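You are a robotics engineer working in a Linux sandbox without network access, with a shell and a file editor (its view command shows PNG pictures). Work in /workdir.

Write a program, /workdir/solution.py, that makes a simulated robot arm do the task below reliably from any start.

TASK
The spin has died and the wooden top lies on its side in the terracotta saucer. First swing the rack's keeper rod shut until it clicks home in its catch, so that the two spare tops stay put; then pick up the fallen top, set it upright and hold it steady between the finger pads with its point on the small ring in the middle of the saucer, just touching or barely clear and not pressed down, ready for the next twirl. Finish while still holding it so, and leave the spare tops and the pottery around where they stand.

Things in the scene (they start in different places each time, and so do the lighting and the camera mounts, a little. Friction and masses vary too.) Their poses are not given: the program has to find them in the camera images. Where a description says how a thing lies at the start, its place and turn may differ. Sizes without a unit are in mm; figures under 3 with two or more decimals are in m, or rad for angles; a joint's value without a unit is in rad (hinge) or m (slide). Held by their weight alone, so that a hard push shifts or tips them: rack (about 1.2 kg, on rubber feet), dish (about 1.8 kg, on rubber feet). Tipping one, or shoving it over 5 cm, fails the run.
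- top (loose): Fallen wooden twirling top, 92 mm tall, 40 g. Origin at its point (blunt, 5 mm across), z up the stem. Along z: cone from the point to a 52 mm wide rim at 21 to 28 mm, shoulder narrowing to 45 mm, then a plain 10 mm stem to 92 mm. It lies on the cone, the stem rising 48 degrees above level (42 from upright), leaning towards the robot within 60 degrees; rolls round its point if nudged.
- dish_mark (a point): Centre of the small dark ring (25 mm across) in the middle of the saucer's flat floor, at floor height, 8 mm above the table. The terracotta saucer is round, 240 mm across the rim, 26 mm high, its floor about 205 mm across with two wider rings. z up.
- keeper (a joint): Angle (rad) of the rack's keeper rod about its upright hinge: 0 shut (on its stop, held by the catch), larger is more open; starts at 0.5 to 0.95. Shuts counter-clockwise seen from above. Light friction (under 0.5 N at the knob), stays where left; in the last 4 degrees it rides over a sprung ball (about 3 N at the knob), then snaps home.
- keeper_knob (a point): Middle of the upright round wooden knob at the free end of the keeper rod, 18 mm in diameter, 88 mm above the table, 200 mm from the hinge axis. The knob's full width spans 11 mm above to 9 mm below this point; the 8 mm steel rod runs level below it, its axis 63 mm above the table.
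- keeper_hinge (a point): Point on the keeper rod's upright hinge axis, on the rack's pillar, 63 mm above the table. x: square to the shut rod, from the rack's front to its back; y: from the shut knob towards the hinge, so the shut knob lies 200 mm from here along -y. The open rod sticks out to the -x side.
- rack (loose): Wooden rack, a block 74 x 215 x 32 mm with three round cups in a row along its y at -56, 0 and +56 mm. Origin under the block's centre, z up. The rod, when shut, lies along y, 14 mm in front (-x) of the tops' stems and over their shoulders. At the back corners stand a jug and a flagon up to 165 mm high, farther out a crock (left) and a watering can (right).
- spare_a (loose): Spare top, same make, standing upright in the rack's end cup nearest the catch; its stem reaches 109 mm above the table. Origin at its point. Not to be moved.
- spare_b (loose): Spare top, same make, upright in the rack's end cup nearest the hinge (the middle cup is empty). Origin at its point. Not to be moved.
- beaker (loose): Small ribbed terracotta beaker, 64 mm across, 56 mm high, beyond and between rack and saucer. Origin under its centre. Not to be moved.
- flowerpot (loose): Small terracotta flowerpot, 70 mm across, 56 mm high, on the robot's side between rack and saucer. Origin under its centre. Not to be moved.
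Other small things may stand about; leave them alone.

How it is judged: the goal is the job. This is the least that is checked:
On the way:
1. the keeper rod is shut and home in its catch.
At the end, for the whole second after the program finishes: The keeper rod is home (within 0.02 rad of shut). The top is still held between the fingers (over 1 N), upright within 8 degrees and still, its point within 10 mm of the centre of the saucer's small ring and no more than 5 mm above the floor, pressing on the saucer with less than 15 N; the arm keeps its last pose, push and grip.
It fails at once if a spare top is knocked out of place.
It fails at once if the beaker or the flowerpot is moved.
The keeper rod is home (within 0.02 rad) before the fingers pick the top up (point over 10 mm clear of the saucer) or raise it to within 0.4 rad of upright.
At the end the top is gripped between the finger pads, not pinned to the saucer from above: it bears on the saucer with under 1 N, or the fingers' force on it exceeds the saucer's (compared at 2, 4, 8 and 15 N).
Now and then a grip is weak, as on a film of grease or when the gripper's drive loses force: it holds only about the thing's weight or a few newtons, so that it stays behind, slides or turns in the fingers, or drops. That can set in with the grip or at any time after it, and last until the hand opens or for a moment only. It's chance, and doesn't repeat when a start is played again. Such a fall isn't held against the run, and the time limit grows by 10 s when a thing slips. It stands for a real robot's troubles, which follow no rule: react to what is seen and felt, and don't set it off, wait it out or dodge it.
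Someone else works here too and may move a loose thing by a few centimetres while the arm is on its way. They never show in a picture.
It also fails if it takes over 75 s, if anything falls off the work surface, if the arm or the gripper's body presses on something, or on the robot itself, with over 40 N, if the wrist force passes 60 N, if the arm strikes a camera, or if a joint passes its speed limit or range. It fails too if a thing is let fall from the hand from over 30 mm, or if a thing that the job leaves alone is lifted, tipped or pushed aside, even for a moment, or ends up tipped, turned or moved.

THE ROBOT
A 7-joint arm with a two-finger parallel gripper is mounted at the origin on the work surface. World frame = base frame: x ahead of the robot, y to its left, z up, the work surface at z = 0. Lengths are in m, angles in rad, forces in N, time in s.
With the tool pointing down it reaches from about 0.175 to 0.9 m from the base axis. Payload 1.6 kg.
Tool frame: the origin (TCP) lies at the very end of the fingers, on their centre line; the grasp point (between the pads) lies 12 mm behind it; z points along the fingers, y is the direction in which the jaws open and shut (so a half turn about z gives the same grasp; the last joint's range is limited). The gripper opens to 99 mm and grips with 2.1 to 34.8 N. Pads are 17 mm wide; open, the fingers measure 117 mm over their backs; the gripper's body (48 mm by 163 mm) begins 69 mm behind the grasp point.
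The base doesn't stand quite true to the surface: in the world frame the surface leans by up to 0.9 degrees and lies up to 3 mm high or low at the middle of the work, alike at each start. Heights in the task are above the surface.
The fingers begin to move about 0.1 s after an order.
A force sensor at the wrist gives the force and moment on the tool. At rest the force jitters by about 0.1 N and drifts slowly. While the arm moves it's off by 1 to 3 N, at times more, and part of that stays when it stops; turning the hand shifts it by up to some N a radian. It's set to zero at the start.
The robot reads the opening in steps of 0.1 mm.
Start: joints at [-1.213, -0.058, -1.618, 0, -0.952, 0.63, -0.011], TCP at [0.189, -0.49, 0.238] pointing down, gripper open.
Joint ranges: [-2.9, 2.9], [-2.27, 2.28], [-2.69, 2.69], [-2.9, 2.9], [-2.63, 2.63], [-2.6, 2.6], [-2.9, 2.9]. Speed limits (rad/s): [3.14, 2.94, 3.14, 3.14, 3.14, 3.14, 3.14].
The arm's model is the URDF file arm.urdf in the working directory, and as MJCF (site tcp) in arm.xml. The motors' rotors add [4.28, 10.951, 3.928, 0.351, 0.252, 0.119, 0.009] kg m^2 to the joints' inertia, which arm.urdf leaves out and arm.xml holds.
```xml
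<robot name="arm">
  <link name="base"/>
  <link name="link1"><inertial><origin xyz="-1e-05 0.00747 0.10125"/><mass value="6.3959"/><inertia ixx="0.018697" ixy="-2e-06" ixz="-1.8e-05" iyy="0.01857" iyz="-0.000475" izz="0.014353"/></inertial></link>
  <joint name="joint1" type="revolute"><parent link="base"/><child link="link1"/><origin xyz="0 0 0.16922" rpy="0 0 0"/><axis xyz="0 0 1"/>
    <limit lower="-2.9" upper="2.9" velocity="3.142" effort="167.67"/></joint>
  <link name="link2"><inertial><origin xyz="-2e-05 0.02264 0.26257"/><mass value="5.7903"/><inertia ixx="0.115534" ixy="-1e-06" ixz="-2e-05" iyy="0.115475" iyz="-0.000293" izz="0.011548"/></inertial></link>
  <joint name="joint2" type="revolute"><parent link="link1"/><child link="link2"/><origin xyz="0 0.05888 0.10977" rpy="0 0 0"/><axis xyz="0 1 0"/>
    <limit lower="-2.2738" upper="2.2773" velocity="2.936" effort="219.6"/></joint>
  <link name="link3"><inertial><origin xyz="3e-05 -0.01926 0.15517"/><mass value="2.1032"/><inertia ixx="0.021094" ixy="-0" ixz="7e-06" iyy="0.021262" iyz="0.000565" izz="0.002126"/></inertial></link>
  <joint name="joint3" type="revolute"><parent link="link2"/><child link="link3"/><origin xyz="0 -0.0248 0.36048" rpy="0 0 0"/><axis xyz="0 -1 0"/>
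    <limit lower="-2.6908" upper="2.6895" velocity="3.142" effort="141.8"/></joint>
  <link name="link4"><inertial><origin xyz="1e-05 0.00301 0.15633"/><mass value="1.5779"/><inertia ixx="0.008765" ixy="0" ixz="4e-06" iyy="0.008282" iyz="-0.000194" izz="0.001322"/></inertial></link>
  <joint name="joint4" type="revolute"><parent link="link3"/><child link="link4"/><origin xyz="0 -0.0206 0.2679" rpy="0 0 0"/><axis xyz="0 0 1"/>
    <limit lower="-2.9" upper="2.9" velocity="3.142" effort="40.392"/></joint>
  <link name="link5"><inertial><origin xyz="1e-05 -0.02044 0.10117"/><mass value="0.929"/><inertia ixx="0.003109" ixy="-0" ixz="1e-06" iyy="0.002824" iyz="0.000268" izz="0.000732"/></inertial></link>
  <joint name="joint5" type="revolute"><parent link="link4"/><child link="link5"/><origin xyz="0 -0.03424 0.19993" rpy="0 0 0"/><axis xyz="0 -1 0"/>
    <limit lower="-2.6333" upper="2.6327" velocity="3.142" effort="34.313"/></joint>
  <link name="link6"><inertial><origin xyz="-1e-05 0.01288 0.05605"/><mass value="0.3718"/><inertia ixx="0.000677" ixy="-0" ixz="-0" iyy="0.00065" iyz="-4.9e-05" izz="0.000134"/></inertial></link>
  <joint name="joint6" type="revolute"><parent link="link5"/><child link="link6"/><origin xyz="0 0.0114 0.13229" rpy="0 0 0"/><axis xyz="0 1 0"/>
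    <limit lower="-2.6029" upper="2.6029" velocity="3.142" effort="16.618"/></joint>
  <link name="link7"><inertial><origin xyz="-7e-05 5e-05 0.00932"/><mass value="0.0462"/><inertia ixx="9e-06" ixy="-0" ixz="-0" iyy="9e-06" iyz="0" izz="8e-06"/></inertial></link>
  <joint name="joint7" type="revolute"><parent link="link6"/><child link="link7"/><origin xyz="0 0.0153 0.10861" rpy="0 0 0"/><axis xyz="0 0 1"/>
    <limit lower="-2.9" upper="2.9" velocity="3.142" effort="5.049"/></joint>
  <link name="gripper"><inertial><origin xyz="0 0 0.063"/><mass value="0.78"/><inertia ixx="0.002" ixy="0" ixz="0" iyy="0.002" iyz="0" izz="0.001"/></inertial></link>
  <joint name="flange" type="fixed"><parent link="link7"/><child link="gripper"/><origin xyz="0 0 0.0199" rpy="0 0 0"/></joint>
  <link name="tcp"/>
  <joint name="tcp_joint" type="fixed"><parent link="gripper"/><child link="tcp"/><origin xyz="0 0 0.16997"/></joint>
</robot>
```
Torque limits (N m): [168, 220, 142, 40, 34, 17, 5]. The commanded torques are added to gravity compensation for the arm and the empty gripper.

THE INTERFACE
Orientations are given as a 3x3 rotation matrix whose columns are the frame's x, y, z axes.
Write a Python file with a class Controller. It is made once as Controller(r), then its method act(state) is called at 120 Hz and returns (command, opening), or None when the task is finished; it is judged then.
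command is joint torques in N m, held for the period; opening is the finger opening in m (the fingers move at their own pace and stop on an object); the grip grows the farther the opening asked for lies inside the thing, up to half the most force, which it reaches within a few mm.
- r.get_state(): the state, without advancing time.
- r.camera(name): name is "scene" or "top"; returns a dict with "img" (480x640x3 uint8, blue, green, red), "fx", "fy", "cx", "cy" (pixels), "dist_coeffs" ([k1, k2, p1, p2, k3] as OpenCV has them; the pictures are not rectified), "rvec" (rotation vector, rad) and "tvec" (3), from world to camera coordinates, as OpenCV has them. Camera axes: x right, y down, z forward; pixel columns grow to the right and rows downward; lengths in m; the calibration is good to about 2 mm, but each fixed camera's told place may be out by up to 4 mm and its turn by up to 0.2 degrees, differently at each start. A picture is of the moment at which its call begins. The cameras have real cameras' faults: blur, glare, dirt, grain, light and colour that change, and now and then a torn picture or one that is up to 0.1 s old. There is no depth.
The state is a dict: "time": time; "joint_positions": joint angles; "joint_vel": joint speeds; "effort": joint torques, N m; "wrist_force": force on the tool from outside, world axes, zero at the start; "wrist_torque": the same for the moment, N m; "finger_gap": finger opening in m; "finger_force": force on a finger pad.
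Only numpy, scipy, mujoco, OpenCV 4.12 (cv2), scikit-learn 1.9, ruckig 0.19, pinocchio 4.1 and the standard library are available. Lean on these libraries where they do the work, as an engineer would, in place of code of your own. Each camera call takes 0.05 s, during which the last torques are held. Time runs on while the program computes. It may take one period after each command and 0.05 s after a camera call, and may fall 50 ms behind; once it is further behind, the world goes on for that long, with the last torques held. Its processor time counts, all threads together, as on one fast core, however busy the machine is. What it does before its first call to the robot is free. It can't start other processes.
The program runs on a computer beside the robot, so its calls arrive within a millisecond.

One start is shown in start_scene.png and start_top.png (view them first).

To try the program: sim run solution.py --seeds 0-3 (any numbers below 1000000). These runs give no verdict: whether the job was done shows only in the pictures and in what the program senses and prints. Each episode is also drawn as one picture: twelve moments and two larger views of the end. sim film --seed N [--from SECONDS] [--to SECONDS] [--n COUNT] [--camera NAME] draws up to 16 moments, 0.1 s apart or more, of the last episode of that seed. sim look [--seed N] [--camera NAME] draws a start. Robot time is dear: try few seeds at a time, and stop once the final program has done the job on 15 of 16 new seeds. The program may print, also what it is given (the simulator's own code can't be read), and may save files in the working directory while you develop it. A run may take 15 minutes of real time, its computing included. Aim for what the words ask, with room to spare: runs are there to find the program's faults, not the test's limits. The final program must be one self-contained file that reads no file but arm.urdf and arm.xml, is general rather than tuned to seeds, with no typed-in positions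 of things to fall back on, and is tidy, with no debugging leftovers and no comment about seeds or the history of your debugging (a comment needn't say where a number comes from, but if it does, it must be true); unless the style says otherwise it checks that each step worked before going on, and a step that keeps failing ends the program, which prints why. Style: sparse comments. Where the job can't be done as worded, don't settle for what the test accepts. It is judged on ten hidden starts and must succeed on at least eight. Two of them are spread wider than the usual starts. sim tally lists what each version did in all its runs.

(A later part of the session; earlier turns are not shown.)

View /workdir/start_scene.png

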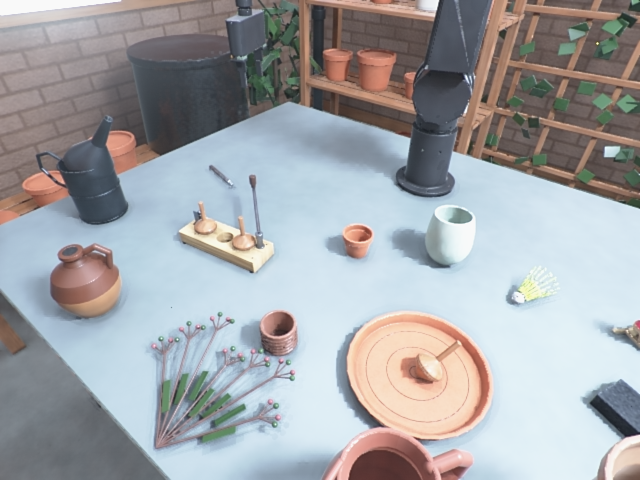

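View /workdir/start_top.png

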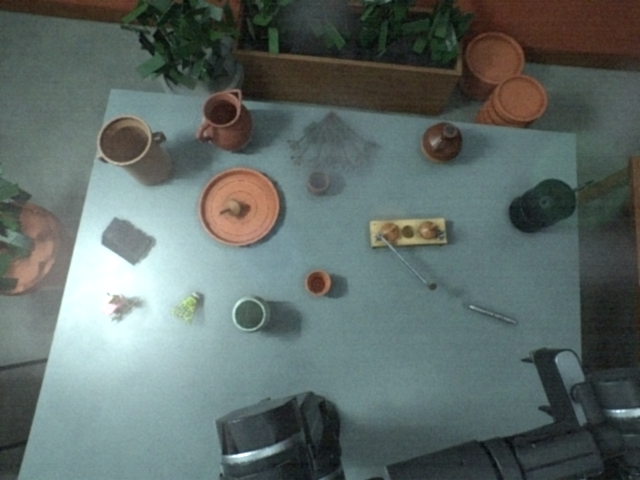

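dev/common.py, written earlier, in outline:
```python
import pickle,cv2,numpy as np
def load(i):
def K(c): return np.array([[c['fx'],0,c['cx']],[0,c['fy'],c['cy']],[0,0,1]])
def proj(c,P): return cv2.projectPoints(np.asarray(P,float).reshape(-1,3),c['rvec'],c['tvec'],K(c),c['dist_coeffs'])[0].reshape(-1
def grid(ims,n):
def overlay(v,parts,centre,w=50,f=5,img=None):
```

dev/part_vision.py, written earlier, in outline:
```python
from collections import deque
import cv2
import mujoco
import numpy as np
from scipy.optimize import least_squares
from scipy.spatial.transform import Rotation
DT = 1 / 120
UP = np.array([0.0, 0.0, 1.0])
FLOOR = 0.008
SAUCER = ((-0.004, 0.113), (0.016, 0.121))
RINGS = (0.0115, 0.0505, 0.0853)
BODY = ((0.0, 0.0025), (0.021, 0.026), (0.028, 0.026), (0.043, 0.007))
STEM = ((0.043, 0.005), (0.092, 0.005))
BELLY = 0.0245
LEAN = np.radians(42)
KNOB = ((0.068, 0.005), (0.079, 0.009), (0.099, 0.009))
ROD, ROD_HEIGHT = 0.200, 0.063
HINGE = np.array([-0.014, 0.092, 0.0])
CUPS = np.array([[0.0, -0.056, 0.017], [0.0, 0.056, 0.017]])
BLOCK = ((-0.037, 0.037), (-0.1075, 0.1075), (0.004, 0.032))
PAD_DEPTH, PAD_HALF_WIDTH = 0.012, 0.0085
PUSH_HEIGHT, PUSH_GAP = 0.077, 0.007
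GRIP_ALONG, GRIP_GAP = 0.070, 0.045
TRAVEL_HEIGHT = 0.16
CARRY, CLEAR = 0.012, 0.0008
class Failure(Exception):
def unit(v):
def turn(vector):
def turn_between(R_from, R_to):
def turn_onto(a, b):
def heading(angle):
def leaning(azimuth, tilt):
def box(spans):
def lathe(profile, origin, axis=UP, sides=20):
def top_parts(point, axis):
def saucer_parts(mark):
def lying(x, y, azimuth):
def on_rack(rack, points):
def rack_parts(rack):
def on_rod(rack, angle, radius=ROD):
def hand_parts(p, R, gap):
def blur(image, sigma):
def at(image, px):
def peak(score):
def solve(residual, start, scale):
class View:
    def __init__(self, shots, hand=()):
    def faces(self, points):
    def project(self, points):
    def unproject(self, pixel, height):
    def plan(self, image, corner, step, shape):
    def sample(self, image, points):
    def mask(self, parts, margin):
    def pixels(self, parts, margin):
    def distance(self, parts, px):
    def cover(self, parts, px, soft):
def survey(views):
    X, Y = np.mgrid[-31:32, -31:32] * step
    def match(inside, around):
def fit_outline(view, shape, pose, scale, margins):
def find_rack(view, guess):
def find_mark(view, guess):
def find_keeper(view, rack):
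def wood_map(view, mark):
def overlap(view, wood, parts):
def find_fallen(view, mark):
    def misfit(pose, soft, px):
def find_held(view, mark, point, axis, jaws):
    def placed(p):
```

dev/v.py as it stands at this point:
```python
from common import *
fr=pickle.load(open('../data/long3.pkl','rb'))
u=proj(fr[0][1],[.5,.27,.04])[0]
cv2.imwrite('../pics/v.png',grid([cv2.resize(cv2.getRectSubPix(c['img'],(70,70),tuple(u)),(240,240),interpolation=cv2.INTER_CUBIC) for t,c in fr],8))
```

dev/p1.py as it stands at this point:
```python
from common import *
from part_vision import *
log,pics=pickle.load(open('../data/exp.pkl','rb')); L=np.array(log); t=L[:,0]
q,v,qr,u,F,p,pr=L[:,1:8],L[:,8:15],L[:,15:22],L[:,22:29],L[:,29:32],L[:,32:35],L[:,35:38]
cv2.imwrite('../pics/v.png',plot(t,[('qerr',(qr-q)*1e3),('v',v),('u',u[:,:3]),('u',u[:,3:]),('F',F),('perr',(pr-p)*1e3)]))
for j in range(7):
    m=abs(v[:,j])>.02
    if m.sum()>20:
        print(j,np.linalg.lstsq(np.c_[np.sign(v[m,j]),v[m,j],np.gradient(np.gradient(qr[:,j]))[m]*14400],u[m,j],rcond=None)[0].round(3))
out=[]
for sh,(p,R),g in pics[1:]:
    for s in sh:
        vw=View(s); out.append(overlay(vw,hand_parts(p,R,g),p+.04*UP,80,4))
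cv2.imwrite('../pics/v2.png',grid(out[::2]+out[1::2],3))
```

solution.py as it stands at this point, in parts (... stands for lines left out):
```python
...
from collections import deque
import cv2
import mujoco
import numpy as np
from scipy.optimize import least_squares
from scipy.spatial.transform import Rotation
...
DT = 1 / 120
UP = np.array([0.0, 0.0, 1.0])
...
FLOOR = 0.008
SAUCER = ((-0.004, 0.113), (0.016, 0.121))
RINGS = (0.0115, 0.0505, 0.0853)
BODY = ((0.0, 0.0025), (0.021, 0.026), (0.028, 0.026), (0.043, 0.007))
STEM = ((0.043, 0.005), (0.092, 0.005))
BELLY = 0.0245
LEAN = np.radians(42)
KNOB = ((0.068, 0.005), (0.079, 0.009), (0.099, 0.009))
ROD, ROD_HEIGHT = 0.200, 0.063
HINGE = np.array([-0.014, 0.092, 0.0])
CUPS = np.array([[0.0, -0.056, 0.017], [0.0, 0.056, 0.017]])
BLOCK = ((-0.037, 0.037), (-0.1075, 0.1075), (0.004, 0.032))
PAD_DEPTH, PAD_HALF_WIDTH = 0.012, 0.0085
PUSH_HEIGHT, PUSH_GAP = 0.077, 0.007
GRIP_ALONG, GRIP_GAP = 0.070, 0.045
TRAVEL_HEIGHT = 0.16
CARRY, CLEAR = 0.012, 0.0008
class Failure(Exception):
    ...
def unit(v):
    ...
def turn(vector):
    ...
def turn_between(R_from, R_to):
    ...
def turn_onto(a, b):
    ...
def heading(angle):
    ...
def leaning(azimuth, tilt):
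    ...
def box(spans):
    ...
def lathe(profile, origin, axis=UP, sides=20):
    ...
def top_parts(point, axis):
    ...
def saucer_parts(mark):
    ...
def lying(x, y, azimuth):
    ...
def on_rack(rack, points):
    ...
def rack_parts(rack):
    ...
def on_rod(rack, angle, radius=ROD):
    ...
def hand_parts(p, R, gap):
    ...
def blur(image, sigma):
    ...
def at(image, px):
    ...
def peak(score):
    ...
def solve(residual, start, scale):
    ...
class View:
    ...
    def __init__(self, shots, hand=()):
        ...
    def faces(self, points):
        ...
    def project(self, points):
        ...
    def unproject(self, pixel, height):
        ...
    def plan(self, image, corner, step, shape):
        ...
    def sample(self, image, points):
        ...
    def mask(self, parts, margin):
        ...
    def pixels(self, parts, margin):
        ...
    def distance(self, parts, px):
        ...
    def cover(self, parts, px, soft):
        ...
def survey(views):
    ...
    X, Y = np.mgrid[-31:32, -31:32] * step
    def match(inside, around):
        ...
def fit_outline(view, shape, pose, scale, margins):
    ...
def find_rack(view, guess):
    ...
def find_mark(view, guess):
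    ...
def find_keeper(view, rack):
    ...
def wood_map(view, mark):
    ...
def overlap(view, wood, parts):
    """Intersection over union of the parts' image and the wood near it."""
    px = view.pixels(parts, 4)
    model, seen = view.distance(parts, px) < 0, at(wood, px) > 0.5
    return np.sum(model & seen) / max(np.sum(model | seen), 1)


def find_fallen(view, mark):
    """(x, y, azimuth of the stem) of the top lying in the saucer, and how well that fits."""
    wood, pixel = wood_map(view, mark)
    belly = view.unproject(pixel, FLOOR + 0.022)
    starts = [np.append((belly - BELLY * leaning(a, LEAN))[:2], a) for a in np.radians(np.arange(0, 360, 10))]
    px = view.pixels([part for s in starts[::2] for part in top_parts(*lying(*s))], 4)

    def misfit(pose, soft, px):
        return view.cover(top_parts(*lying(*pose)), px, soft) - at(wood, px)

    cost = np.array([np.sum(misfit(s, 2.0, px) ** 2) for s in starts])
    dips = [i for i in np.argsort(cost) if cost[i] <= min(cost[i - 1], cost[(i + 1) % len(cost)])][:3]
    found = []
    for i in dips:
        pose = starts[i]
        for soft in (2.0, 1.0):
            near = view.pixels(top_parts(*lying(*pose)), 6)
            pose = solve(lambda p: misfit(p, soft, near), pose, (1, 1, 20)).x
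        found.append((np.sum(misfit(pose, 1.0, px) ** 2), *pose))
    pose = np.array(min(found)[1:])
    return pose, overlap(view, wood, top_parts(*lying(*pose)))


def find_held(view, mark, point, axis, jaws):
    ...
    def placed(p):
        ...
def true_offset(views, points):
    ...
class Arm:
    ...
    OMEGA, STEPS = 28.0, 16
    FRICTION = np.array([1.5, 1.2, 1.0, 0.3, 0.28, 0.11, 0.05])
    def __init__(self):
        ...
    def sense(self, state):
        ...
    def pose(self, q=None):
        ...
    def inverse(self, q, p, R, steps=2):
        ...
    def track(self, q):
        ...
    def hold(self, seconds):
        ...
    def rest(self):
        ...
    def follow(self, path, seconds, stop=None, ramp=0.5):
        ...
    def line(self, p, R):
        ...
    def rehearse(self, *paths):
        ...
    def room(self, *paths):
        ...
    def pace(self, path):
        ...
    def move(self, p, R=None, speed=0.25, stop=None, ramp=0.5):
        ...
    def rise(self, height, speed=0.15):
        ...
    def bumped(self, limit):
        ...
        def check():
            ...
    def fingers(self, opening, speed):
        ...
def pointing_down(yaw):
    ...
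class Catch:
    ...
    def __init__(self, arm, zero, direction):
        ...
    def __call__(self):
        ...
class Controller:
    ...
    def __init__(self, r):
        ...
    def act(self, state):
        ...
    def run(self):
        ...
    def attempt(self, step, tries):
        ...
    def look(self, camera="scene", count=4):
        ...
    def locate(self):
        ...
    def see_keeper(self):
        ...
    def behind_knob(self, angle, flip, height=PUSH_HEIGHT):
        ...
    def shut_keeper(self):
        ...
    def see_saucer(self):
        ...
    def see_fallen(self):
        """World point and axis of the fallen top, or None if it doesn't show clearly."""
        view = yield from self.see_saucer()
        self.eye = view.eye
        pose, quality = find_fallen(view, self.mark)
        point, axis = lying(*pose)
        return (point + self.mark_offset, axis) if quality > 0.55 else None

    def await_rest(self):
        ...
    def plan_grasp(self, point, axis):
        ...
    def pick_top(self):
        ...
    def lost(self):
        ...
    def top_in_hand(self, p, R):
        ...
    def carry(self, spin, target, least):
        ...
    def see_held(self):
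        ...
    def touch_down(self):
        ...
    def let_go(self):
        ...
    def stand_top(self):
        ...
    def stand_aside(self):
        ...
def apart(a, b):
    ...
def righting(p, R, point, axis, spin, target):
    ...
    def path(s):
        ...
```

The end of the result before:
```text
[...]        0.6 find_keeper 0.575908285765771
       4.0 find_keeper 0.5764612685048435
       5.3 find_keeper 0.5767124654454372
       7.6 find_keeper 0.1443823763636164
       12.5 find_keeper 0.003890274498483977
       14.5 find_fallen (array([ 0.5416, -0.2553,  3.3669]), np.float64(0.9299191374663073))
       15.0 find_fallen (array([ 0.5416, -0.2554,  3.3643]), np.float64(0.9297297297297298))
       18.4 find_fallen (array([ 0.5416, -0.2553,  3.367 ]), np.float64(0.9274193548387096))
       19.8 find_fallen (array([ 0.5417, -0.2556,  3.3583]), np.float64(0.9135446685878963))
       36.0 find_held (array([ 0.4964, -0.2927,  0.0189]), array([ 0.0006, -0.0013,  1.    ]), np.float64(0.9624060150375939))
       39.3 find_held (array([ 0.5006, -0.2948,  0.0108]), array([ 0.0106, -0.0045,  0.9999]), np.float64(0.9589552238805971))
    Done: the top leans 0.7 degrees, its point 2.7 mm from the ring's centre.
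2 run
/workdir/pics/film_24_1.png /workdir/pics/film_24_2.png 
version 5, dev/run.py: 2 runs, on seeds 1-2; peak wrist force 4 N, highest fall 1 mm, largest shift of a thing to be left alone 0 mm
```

```bash
cd /workdir/dev; cat > show.py <<'E'
import sys
from common import *
from part_vision import *
def mk(s):
    cam,t,img,Kk,d,r,tv,pose,g=s
    return View([dict(img=img,fx=Kk[0,0],fy=Kk[1,1],cx=Kk[0,2],cy=Kk[1,2],dist_coeffs=d,rvec=r,tvec=tv)]*3,hand_parts(*pose,g))
def lab(im,s): cv2.putText(im,s,(4,14),0,.5,(0,255,255),1); return im
if __name__=='__main__':
  out=[]
  for sd in sys.argv[1:]:
    log,SH,EV,mo,ro=pickle.load(open(f'../data/r{sd}.pkl','rb'))
    for n,t,k,a,r in EV:
        v=mk(SH[k]); hp=hand_parts(*SH[k][7],SH[k][8])
        if n=='find_held': out+=[lab(overlay(v,top_parts(*r[:2])+hp,r[0]+.04*UP,50,4),f'{sd} {t:.1f}')]
        if n=='find_fallen' and SH[k][7][0][2]<.1: P=lying(*r[0]); out+=[lab(overlay(v,top_parts(*P)+hp,P[0]+.04*UP,50,4),f'{sd} {t:.1f}')]
    if SH[-1][0]=='top': out+=[overlay(mk(SH[-1]),[],SH[-1][7][0],50,4)]
  cv2.imwrite('../pics/v.png',grid(out,5))
  L=np.array(log); t=L[:,0]
  q,v,qr,u,F,p,pr=L[:,1:8],L[:,8:15],L[:,15:22],L[:,22:29],L[:,29:32],L[:,32:35],L[:,35:38]
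  cv2.imwrite('../pics/v2.png',plot(t,[('q',q),('v',v),('F',F),('perr',(pr-p)*1e3),('z',p[:,2].clip(0,.1)),('gap',L[:,38]),('ff',L[:,39])],2000,190))
E
python3 show.py 1 2
```

View /workdir/pics/v.png

View /workdir/pics/v2.png

View /workdir/pics/film_24_2.png

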